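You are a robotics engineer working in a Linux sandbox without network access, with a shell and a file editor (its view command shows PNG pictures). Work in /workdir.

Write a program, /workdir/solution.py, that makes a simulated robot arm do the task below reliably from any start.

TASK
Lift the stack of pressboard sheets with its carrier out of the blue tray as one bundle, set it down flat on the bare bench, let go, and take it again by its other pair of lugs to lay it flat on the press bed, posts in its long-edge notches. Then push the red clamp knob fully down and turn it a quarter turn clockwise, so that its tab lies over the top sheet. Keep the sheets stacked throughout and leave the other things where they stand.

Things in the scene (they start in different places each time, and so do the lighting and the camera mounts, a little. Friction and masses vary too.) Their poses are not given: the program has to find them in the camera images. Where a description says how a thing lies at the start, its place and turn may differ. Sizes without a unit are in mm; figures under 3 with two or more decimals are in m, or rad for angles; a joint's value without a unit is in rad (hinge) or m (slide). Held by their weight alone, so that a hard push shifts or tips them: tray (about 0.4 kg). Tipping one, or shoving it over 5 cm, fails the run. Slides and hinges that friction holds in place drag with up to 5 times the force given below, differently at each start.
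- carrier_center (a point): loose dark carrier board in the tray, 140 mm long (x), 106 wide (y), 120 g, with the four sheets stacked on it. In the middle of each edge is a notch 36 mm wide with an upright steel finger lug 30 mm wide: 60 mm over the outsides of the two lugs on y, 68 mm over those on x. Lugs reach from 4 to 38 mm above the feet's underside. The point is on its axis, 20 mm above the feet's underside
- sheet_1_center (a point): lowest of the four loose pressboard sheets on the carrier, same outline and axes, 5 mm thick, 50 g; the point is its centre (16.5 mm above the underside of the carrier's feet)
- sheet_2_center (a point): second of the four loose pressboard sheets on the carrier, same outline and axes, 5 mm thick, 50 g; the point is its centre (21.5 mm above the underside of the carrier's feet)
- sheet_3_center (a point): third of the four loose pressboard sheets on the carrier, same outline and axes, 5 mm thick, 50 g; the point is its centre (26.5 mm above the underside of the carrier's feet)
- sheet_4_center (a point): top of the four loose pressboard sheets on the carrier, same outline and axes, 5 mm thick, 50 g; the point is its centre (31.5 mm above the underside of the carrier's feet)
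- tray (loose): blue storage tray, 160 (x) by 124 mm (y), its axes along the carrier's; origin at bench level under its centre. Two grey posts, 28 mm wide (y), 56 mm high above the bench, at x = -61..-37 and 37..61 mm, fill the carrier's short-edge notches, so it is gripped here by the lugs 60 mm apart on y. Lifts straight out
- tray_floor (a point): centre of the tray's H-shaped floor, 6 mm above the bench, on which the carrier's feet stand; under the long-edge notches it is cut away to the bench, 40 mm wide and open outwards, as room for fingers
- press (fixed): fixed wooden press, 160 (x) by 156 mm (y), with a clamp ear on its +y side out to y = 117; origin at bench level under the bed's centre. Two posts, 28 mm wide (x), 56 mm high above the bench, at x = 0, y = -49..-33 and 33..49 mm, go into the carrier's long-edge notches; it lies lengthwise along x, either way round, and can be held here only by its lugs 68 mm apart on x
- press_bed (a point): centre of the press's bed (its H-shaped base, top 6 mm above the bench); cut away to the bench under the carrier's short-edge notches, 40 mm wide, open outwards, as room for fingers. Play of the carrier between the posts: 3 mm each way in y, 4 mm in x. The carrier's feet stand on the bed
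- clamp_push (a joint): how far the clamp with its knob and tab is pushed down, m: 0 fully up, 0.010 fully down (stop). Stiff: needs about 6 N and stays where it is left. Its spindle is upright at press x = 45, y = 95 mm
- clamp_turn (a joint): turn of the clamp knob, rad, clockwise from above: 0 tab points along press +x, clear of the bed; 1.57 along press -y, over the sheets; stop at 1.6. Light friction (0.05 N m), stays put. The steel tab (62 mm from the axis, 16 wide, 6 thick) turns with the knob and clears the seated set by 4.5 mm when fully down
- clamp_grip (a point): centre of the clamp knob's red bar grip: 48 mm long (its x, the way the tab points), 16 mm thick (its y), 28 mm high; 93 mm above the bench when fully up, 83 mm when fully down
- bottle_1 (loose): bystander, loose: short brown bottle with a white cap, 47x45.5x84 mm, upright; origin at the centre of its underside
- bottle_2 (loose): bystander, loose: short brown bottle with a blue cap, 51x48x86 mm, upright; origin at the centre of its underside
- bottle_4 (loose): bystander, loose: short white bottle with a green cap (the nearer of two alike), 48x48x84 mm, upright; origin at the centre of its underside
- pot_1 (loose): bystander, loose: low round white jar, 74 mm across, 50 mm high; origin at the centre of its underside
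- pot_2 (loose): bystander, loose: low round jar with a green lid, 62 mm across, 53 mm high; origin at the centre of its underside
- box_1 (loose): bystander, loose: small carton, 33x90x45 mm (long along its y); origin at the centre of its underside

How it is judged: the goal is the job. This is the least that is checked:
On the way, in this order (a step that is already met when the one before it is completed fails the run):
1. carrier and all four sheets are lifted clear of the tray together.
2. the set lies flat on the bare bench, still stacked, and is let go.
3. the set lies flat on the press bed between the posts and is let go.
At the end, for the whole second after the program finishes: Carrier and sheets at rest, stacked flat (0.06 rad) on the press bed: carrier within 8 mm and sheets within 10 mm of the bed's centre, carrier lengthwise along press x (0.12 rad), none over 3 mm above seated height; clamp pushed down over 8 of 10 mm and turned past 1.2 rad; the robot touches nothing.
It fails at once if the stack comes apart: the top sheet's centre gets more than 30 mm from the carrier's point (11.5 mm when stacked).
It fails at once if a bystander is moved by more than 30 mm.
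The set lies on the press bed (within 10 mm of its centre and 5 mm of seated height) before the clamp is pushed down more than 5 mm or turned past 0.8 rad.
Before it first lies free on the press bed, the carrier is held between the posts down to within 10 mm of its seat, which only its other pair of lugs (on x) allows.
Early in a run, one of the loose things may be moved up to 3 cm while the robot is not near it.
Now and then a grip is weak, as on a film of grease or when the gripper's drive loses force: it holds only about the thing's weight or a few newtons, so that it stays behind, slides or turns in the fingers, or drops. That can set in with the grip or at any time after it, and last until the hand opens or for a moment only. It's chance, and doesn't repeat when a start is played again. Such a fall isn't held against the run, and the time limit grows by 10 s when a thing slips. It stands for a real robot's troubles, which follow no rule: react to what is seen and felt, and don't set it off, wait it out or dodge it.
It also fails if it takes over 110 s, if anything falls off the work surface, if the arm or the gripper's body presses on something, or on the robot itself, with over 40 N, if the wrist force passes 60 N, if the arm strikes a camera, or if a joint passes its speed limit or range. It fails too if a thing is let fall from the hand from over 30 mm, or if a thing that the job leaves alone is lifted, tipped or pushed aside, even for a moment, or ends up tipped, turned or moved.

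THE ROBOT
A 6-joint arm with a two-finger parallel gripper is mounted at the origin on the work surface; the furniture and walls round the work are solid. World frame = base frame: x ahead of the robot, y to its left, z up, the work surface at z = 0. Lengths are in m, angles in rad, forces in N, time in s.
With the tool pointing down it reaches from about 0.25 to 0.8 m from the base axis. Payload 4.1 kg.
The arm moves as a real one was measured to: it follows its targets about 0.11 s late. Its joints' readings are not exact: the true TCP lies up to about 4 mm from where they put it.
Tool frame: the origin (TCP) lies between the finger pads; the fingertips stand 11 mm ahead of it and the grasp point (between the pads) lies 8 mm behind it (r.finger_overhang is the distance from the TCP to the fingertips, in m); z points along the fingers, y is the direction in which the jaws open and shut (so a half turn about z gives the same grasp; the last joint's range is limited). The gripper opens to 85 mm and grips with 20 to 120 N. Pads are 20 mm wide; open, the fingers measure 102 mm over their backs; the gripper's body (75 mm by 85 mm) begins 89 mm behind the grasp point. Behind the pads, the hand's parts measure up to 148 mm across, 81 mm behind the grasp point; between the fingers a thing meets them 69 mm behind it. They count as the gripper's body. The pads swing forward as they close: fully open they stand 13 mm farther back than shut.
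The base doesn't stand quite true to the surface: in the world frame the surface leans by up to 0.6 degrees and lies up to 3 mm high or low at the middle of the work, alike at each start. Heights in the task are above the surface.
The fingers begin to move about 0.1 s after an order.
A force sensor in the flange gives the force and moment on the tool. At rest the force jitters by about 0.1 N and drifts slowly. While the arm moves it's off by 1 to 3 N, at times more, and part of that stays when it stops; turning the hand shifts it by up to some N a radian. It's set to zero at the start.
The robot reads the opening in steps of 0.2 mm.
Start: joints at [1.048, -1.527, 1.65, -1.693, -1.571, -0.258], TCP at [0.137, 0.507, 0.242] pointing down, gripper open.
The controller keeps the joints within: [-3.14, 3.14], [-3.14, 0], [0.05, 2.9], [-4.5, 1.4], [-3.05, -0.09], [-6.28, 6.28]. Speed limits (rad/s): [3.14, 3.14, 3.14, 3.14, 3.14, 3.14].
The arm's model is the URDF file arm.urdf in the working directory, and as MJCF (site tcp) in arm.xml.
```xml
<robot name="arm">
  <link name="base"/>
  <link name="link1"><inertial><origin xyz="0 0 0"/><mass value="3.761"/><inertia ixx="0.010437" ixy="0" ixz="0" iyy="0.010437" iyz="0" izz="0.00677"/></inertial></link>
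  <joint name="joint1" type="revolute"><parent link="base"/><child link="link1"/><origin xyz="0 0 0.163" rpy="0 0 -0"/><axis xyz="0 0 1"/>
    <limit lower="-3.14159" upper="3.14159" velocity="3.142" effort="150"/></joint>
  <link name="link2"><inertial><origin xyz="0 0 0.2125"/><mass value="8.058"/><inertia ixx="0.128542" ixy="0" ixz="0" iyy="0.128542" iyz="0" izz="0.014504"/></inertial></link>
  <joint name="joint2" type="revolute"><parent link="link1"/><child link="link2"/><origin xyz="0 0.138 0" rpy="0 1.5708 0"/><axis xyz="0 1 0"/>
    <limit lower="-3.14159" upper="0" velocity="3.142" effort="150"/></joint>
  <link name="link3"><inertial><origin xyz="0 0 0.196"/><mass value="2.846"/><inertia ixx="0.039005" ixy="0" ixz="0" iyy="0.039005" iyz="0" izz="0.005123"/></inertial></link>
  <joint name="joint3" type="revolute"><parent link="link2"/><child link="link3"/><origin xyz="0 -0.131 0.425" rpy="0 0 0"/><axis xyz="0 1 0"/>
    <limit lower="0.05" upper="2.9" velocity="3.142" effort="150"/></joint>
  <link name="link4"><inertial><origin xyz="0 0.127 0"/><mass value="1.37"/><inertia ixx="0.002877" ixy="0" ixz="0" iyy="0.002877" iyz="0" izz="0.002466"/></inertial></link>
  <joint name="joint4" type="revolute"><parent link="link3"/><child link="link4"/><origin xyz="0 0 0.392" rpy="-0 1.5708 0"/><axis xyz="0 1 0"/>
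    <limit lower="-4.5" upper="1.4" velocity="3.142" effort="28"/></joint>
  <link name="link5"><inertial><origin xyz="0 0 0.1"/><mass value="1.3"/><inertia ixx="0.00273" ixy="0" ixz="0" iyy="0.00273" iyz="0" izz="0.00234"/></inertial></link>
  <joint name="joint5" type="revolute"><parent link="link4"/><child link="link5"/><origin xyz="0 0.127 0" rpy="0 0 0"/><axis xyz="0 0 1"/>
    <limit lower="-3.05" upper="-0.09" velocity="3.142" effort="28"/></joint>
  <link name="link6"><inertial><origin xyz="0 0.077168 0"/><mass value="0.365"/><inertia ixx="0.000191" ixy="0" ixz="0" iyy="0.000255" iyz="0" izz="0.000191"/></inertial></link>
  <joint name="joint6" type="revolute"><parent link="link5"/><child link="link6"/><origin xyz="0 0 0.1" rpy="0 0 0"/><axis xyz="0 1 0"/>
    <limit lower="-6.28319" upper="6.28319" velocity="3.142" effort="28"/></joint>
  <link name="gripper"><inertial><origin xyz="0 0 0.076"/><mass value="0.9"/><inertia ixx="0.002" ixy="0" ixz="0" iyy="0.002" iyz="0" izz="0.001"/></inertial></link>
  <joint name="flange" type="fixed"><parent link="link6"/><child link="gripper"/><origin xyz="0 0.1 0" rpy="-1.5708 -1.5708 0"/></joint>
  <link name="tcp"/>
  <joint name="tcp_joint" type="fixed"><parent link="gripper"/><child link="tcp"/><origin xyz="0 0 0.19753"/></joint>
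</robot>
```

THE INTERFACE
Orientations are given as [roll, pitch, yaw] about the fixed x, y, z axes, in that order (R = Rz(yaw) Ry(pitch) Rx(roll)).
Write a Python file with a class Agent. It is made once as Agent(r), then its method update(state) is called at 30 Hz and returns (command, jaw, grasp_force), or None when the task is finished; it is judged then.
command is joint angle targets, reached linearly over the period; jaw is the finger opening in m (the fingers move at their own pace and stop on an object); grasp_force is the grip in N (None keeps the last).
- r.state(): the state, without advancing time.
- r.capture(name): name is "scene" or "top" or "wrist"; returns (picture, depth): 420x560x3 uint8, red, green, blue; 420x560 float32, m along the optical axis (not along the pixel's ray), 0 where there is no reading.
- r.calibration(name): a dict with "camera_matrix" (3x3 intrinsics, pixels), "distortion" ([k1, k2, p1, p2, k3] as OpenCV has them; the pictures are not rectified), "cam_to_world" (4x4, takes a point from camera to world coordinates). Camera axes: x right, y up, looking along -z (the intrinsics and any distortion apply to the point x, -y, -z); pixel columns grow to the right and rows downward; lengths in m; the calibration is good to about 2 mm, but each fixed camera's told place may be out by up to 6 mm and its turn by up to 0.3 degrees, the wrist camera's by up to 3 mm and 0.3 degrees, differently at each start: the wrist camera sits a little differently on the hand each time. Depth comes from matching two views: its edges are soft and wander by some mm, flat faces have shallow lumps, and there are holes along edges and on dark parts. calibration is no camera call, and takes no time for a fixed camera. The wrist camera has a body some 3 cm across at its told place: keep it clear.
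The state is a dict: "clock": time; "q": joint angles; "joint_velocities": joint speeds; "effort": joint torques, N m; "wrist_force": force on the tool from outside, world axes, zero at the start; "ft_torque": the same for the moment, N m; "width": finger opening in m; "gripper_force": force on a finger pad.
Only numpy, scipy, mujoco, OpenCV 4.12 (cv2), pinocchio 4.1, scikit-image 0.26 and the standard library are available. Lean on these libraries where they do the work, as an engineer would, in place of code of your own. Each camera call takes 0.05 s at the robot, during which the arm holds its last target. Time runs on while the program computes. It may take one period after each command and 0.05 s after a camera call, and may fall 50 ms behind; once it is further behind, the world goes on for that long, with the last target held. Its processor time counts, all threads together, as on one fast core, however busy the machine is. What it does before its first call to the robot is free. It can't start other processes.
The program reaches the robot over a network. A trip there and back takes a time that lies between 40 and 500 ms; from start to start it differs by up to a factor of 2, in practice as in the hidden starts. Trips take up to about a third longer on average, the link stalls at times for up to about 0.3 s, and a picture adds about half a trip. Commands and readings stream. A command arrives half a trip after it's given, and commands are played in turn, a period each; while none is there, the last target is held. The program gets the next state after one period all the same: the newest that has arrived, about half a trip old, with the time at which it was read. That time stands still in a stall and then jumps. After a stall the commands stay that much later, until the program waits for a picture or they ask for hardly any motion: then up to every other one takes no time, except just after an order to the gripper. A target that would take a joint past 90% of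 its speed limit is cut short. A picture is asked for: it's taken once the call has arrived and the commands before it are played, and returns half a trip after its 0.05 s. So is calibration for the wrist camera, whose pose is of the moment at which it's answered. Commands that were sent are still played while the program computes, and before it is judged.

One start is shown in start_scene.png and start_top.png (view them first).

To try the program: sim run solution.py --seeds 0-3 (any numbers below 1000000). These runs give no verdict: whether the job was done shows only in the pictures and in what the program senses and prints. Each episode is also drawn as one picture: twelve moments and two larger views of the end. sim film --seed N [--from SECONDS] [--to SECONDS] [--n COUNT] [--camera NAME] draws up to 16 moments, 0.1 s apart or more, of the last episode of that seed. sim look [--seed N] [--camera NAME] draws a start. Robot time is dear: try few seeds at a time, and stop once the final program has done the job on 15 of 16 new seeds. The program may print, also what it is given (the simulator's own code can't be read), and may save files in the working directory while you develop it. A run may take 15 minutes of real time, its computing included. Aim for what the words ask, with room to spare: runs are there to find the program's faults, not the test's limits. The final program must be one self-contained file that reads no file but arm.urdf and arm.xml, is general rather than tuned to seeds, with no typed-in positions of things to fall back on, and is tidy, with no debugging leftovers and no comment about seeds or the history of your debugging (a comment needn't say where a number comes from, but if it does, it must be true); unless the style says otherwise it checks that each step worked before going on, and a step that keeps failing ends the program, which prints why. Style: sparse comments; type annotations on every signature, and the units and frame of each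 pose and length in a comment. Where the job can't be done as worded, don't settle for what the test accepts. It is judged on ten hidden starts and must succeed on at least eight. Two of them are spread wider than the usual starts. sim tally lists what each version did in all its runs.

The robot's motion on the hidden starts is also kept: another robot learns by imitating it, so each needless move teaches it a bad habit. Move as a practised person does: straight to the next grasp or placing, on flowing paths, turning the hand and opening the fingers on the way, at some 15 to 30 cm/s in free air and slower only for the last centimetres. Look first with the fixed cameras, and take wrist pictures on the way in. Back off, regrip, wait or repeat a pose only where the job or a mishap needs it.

View /workdir/start_scene.png

View /workdir/start_top.png

```bash
cd /workdir; ls -la; cat arm.xml; sim --help; nproc
```

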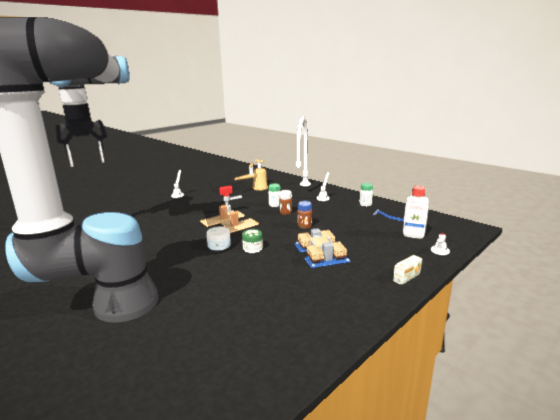

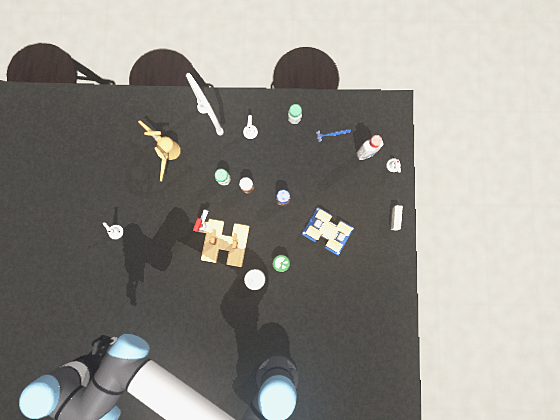

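```text
total 568
drwxr-xr-x  3 agent agent   4096 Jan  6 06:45 .
drwxr-xr-x 23 root  root    4096 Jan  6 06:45 ..
-rw-r--r--  1 agent agent   2854 Jan  1  1970 arm.urdf
-rw-r--r--  1 agent agent   1909 Jan  1  1970 arm.xml
drwxr-xr-x  2 agent agent   4096 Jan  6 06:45 pics
-rw-r--r--  1 agent agent 220778 Jan  1  1970 start_scene.png
-rw-r--r--  1 agent agent 339000 Jan  1  1970 start_top.png
<mujoco model="arm">
  <compiler angle="radian" eulerseq="XYZ"/>
  <worldbody>
    <body name="link1" pos="0 0 0.163" euler="0 0 -0">
      <joint name="joint1" axis="0 0 1" range="-3.14159 3.14159" armature="2.92"/>
      <inertial pos="0 0 0" mass="3.761" fullinertia="0.010437 0.010437 0.00677 0 0 0"/>
      <body name="link2" pos="0 0.138 0" euler="0 1.5708 0">
        <joint name="joint2" axis="0 1 0" range="-3.14159 0" armature="2.92"/>
        <inertial pos="0 0 0.2125" mass="8.058" fullinertia="0.128542 0.128542 0.014504 0 0 0"/>
        <body name="link3" pos="0 -0.131 0.425" euler="0 0 0">
          <joint name="joint3" axis="0 1 0" range="0.05 2.9" armature="2.59"/>
          <inertial pos="0 0 0.196" mass="2.846" fullinertia="0.039005 0.039005 0.005123 0 0 0"/>
          <body name="link4" pos="0 0 0.392" euler="-0 1.5708 0">
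            <joint name="joint4" axis="0 1 0" range="-4.5 1.4" armature="0.303"/>
            <inertial pos="0 0.127 0" mass="1.37" fullinertia="0.002877 0.002877 0.002466 0 0 0"/>
            <body name="link5" pos="0 0.127 0" euler="0 0 0">
              <joint name="joint5" axis="0 0 1" range="-3.05 -0.09" armature="0.298"/>
              <inertial pos="0 0 0.1" mass="1.3" fullinertia="0.00273 0.00273 0.00234 0 0 0"/>
              <body name="link6" pos="0 0 0.1" euler="0 0 0">
                <joint name="joint6" axis="0 1 0" range="-6.28319 6.28319" armature="0.292"/>
                <inertial pos="0 0.077168 0" mass="0.365" fullinertia="0.000191 0.000255 0.000191 0 0 0"/>
                <body name="gripper" pos="0 0.1 0" euler="-1.5708 -1.5708 0">
                  <inertial pos="0 0 0.076" mass="0.9" diaginertia="0.002 0.002 0.001"/>
                  <site name="tcp" pos="0 0 0.19753"/>
                </body>
              </body>
            </body>
          </body>
        </body>
      </body>
    </body>
  </worldbody>
</mujoco>usage: sim [-h] {run,look,film,tally} ...

positional arguments:
  {run,look,film,tally}

options:
  -h, --help            show this help message and exit
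4
```

```bash
cd /workdir; for c in run look film tally; do sim $c --help; done; ls pics; which python python3; python3 -c "import cv2,mujoco,pinocchio,scipy,skimage;print(cv2.__version__,mujoco.__version__,scipy.__version__)"; python3 -c "import matplotlib"; python3 --version
```

```bash
cd /workdir; python3 -c "
import cv2
a=cv2.imread('start_top.png');b=cv2.imread('start_scene.png')
cv2.imwrite('/tmp/a.png',np:=cv2.vconcat([cv2.resize(a[150:310,170:410],None,fx=5,fy=5,interpolation=cv2.INTER_CUBIC),cv2.resize(b[160:290,170:410],None,fx=5,fy=5,interpolation=cv2.INTER_CUBIC)]))"
```

View /tmp/a.png

```text
usage: sim run [-h] [--seeds SEEDS] [--film] program

positional arguments:
  program

options:
  -h, --help     show this help message and exit
  --seeds SEEDS
  --film
usage: sim look [-h] [--seed SEED] [--camera CAMERA]

options:
  -h, --help       show this help message and exit
  --seed SEED
  --camera CAMERA
usage: sim film [-h] [--seed SEED] [--from START] [--to STOP] [--n N]
                [--camera CAMERA]

options:
  -h, --help       show this help message and exit
  --seed SEED
  --from START
  --to STOP
  --n N
  --camera CAMERA
usage: sim tally [-h] [program]

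positional arguments:
  program

options:
  -h, --help  show this help message and exit
/bin/python
/bin/python3
4.12.0 3.10.0 1.16.1
Python 3.13.15
Traceback (most recent call last):
  File "<string>", line 1, in <module>
    import matplotlib
ModuleNotFoundError: No module named 'matplotlib'
```

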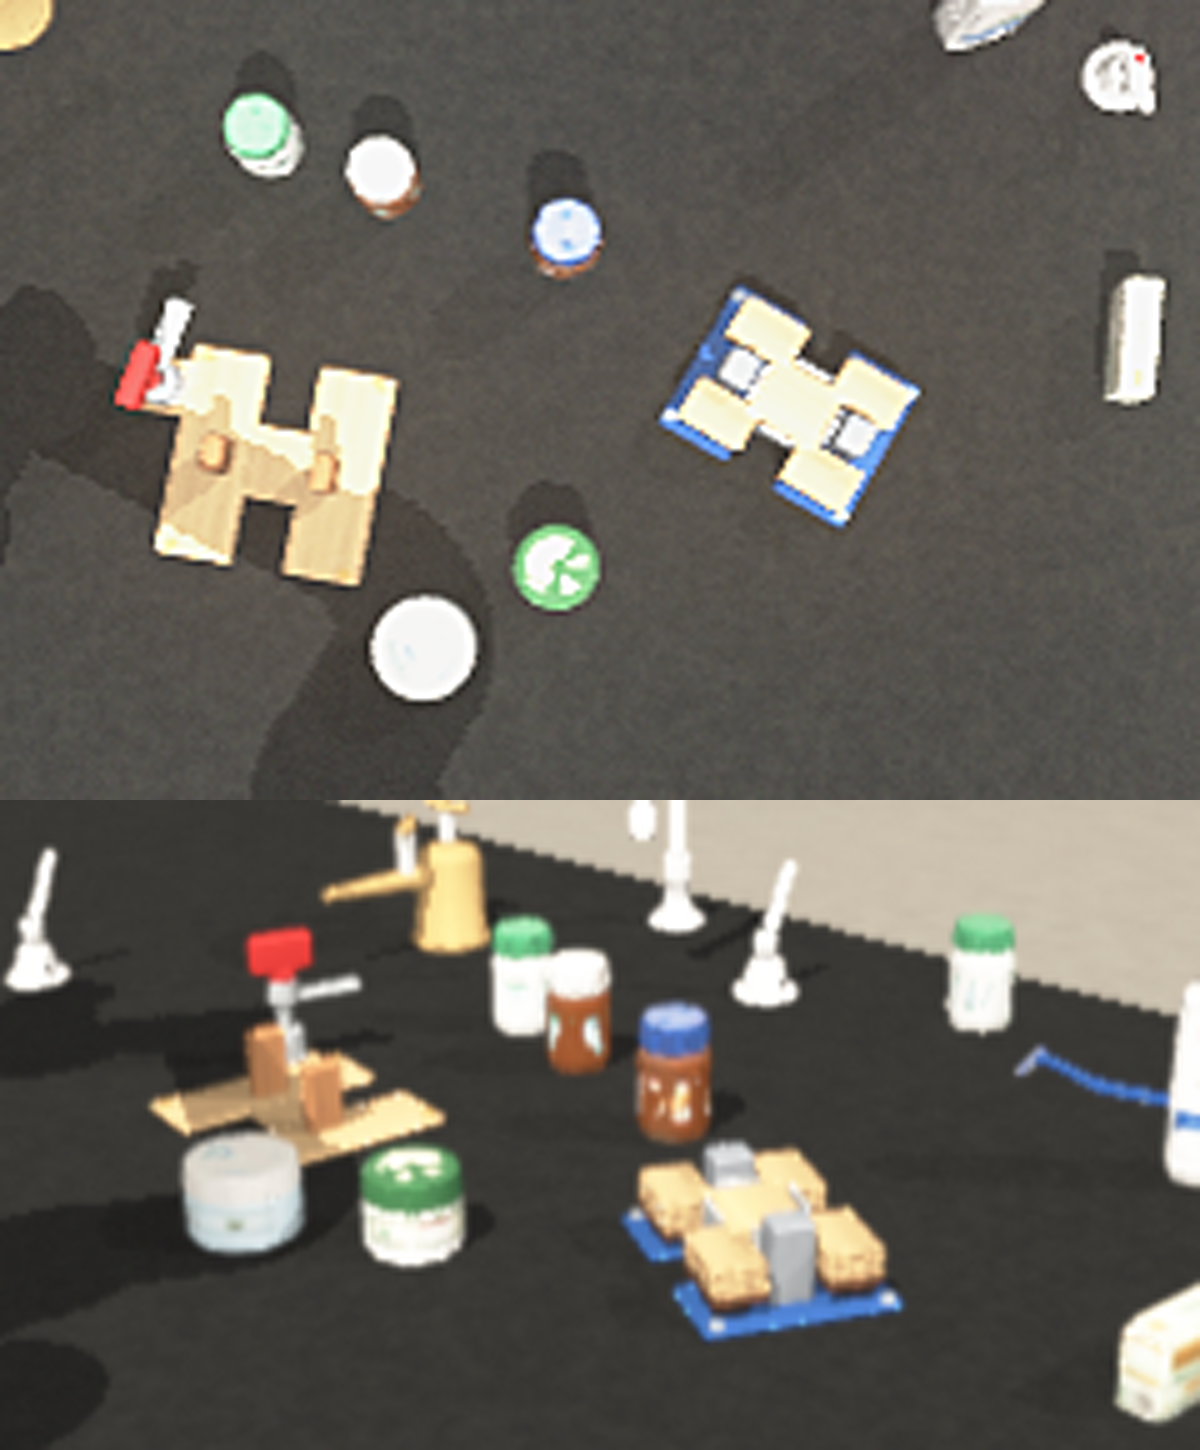

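```bash
cd /workdir; for s in 0 1 2 3 4 5 6 7 8 9 10 11; do sim look --seed $s --camera top; done; sim look --seed 0 --camera wrist; ls pics
```

```text
picture: /workdir/pics/look_1.png
picture: /workdir/pics/look_2.png
picture: /workdir/pics/look_3.png
picture: /workdir/pics/look_4.png
picture: /workdir/pics/look_5.png
picture: /workdir/pics/look_6.png
picture: /workdir/pics/look_7.png
picture: /workdir/pics/look_8.png
picture: /workdir/pics/look_9.png
picture: /workdir/pics/look_10.png
picture: /workdir/pics/look_11.png
picture: /workdir/pics/look_12.png
picture: /workdir/pics/look_13.png
look_1.png
look_10.png
look_11.png
look_12.png
look_13.png
look_2.png
look_3.png
look_4.png
look_5.png
look_6.png
look_7.png
look_8.png
look_9.png
```

```bash
cd /workdir; python3 -c "
import cv2
im=[cv2.imread(f'pics/look_{i}.png') for i in range(1,13)]
print(im[0].shape)
im=[i[60:380,80:480] for i in im]
cv2.imwrite('/tmp/a.png',cv2.vconcat([cv2.hconcat(im[k*4:k*4+4]) for k in range(3)]))"
```

View /tmp/a.png

View /workdir/pics/look_13.png

```text
(420, 560, 3)
```

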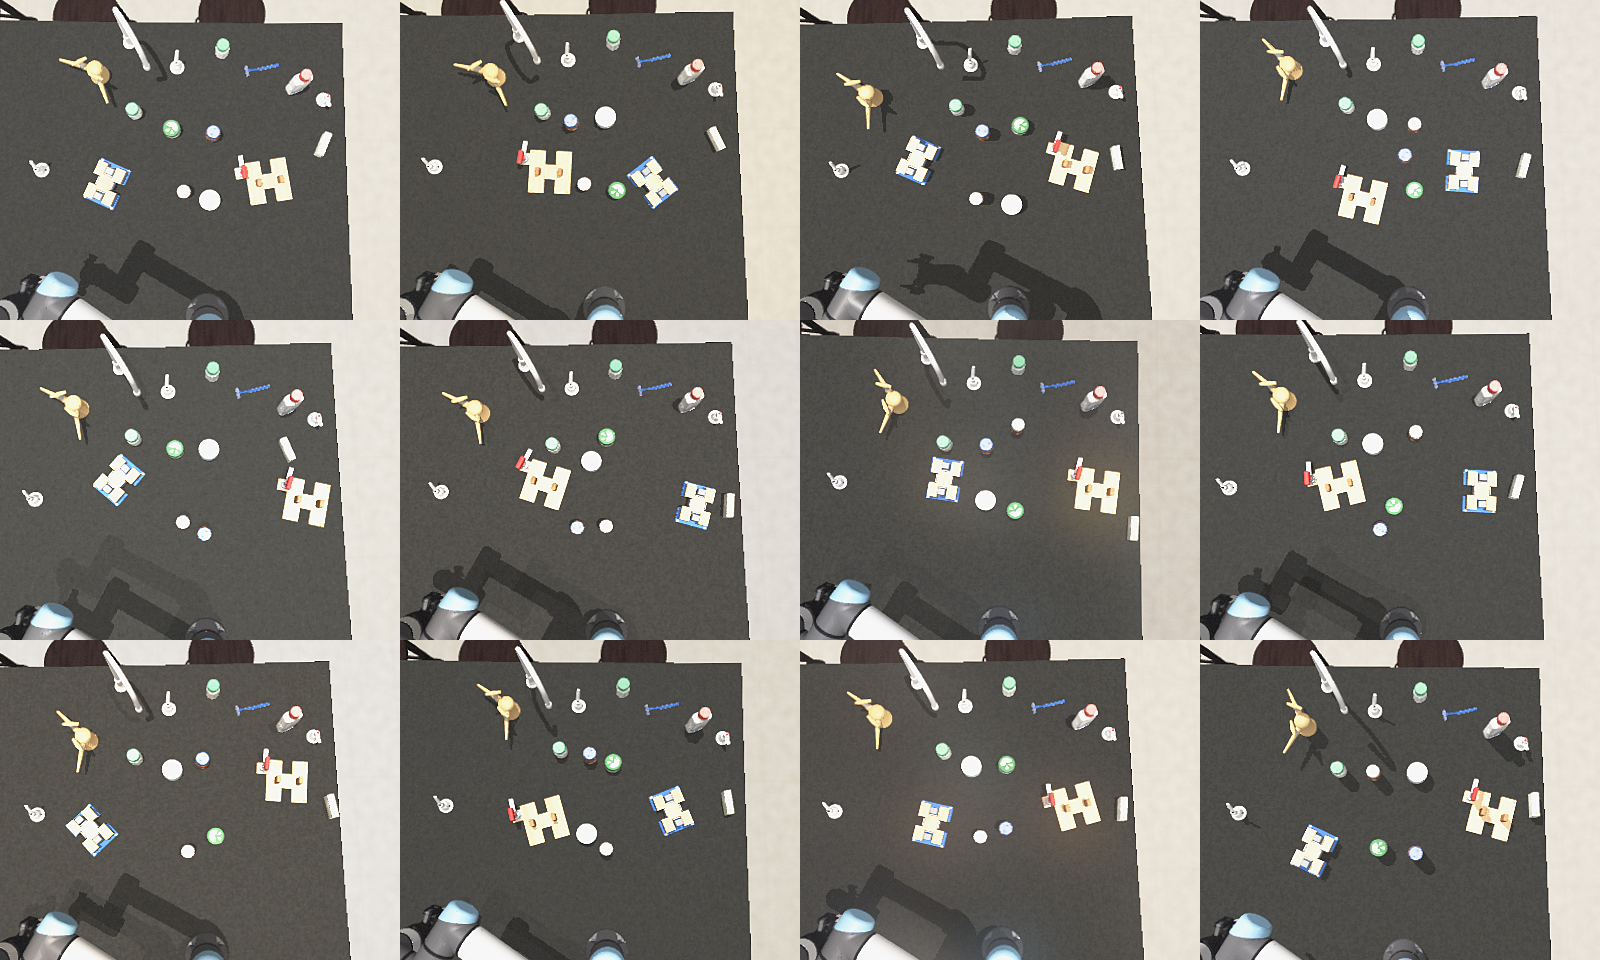

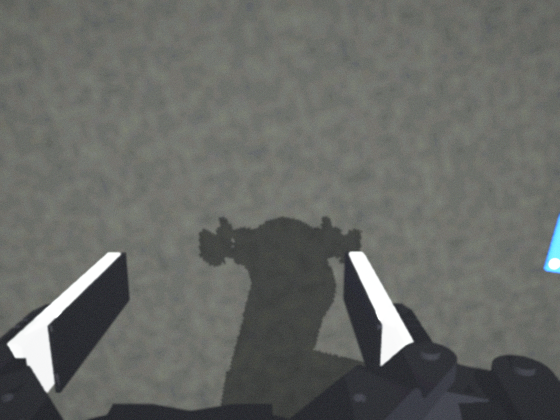

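```bash
cd /workdir; mkdir -p dev data; cat > dev/probe0.py <<'E'
import numpy as np, pickle, time
class Agent:
    def __init__(s,r):
        s.r=r; d={}
        print('overhang',r.finger_overhang, [a for a in dir(r) if not a.startswith('_')])
        print(r.state())
        for n in ('top','scene','wrist'):
            t=r.state()['clock']
            c=r.calibration(n); t1=r.state()['clock']
            d[n]=(r.capture(n),c); print(n,t,t1,r.state()['clock'],c)
        d['top2']=(r.capture('top'),d['top'][1])
        d['st']=r.state()
        pickle.dump(d,open('data/p0_%d.pkl'%int(time.time()*1000),'wb'))
        s.k=0
    def update(s,st):
        s.k+=1
        if s.k<6:
            print(st['clock'],s.r.state()['clock']); return st['q'],0.085,None
E
sim run dev/probe0.py --seeds 0-1; ls data
```

```text
seed 0: ran (2.92 s)
  peaks (forces smoothed over 0.04 s; joint_speed as a share of its limit): {'wrist_N': 0.03, 'joint_speed': 0.0}
  printed:
    overhang 0.011 ['IKError', 'calibration', 'capture', 'finger_overhang', 'state']
    {'clock': 0.0, 'q': array([ 1.0479  , -1.527096,  1.649604, -1.6932  , -1.5708  , -0.258108]), 'joint_velocities': array([ 1.11204683e-03, -5.31344277e-04, -1.79694943e-03, -9.91157397e-04,
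           -1.39261273e-03, -1.70650526e-05]), 'effort': array([ 1.97295167e-03, -2.50612717e+01, -2.29166890e+01, -2.50317552e+00,
           -1.39953171e-02,  2.01896748e-03]), 'wrist_force': array([0., 0., 0.]), 'ft_torque': array([-6.22618306e-05, -8.76043848e-04,  5.29928034e-04]), 'gripper_force': 0.0, 'width': 0.08549}
    top 0.0 0.0 0.2167 {'camera_matrix': array([[368.90326189,   0.        , 279.00138559],
           [  0.        , 368.90326189, 215.4200156 ],
           [  0.        ,   0.        ,   1.        ]]), 'distortion': array([0.03215782, 0.        , 0.        , 0.        , 0.        ]), 'cam_to_world': array([[ 0.00266411,  0.9949071 , -0.10076091,  0.44011261],
           [-0.99997393,  0.00197421, -0.00694598,  0.02210781],
           [-0.00671168,  0.10077679,  0.99488642,  1.39154268],
           [ 0.        ,  0.        ,  0.        ,  1.        ]])}
    scene 0.2167 0.2167 0.5167 {'camera_matrix': array([[388.0616542 ,   0.        , 276.49398489],
           [  0.        , 388.0616542 , 207.22684343],
           [  0.        ,   0.        ,   1.        ]]), 'distortion': array([0.00622533, 0.        , 0.        , 0.        , 0.        ]), 'cam_to_world': array([[ 0.71360618,  0.2812667 , -0.64160366, -0.2938053 ],
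           [-0.69958321,  0.23808869, -0.67371886, -0.88427832],
           [-0.03673611,  0.92962509,  0.36667103,  0.56442551],
           [ 0.        ,  0.        ,  0.        ,  1.        ]])}
    wrist 0.5167 0.6833 0.975 {'camera_matrix': array([[468.38897815,   0.        , 279.04514408],
           [  0.        , 468.38897815, 206.99104444],
           [  0.        ,   0.        ,   1.        ]]), 'distortion': array([-0.02165108,  0.        ,  0.        ,  0.        ,  0.        ]), 'cam_to_world': array([[ 0.96530367,  0.25444577,  0.05870412,  0.17119628],
           [-0.2611266 ,  0.94171246,  0.21210976,  0.56437182],
           [-0.00131197, -0.22007953,  0.97548105,  0.4179549 ],
           [ 0.        ,  0.        ,  0.        ,  1.        ]])}
    1.2833 1.2833
    1.3167 1.3167
    1.35 1.35
    1.3833 1.3833
    1.4167 1.4167
seed 1: ran (3.0 s)
  peaks (forces smoothed over 0.04 s; joint_speed as a share of its limit): {'wrist_N': 0.02, 'joint_speed': 0.0}
  printed:
    overhang 0.011 ['IKError', 'calibration', 'capture', 'finger_overhang', 'state']
    {'clock': 0.0, 'q': array([ 1.0479  , -1.527096,  1.649604, -1.6932  , -1.5708  , -0.258096]), 'joint_velocities': array([-0.00017932,  0.00037898, -0.00152152, -0.00029168,  0.00220085,
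            0.00161234]), 'effort': array([ 3.03390563e-03, -2.50676873e+01, -2.29142675e+01, -2.50244894e+00,
           -8.58893181e-03,  4.61801450e-03]), 'wrist_force': array([0., 0., 0.]), 'ft_torque': array([0.01015385, 0.00676884, 0.00382608]), 'gripper_force': 0.0, 'width': 0.08549}
    top 0.0 0.0 0.225 {'camera_matrix': array([[368.90326189,   0.        , 279.00138559],
           [  0.        , 368.90326189, 215.4200156 ],
           [  0.        ,   0.        ,   1.        ]]), 'distortion': array([0.03215782, 0.        , 0.        , 0.        , 0.        ]), 'cam_to_world': array([[-0.01926495,  0.99690375, -0.07623496,  0.4398862 ],
           [-0.99980869, -0.01946683, -0.00190579,  0.01145566],
           [-0.00338394,  0.07618366,  0.99708806,  1.38696846],
           [ 0.        ,  0.        ,  0.        ,  1.        ]])}
    scene 0.225 0.225 0.5417 {'camera_matrix': array([[388.0616542 ,   0.        , 276.49398489],
           [  0.        , 388.0616542 , 207.22684343],
           [  0.        ,   0.        ,   1.        ]]), 'distortion': array([0.00622533, 0.        , 0.        , 0.        , 0.        ]), 'cam_to_world': array([[ 0.71741554,  0.26199403, -0.64550296, -0.2776326 ],
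           [-0.69657816,  0.25689635, -0.66991278, -0.86591677],
           [-0.0096858 ,  0.9302491 ,  0.36680075,  0.56724123],
           [ 0.        ,  0.        ,  0.        ,  1.        ]])}
    wrist 0.5417 0.7167 1.0417 {'camera_matrix': array([[468.38897815,   0.        , 279.04514408],
           [  0.        , 468.38897815, 206.99104444],
           [  0.        ,   0.        ,   1.        ]]), 'distortion': array([-0.02165108,  0.        ,  0.        ,  0.        ,  0.        ]), 'cam_to_world': array([[ 0.96530376,  0.25444541,  0.05870415,  0.17119144],
           [-0.26112626,  0.94171254,  0.21210979,  0.56437362],
           [-0.00131207, -0.22007957,  0.97548104,  0.41795643],
           [ 0.        ,  0.        ,  0.        ,  1.        ]])}
    1.3583 1.3583
    1.3917 1.3917
    1.425 1.425
    1.4583 1.4583
    1.4833 1.4833
seed 0 drawn, picture: /workdir/pics/film_2_0.png
seed 1 drawn, picture: /workdir/pics/film_2_1.png
2 run
p0_1799218026139.pkl
p0_1799218027072.pkl
```

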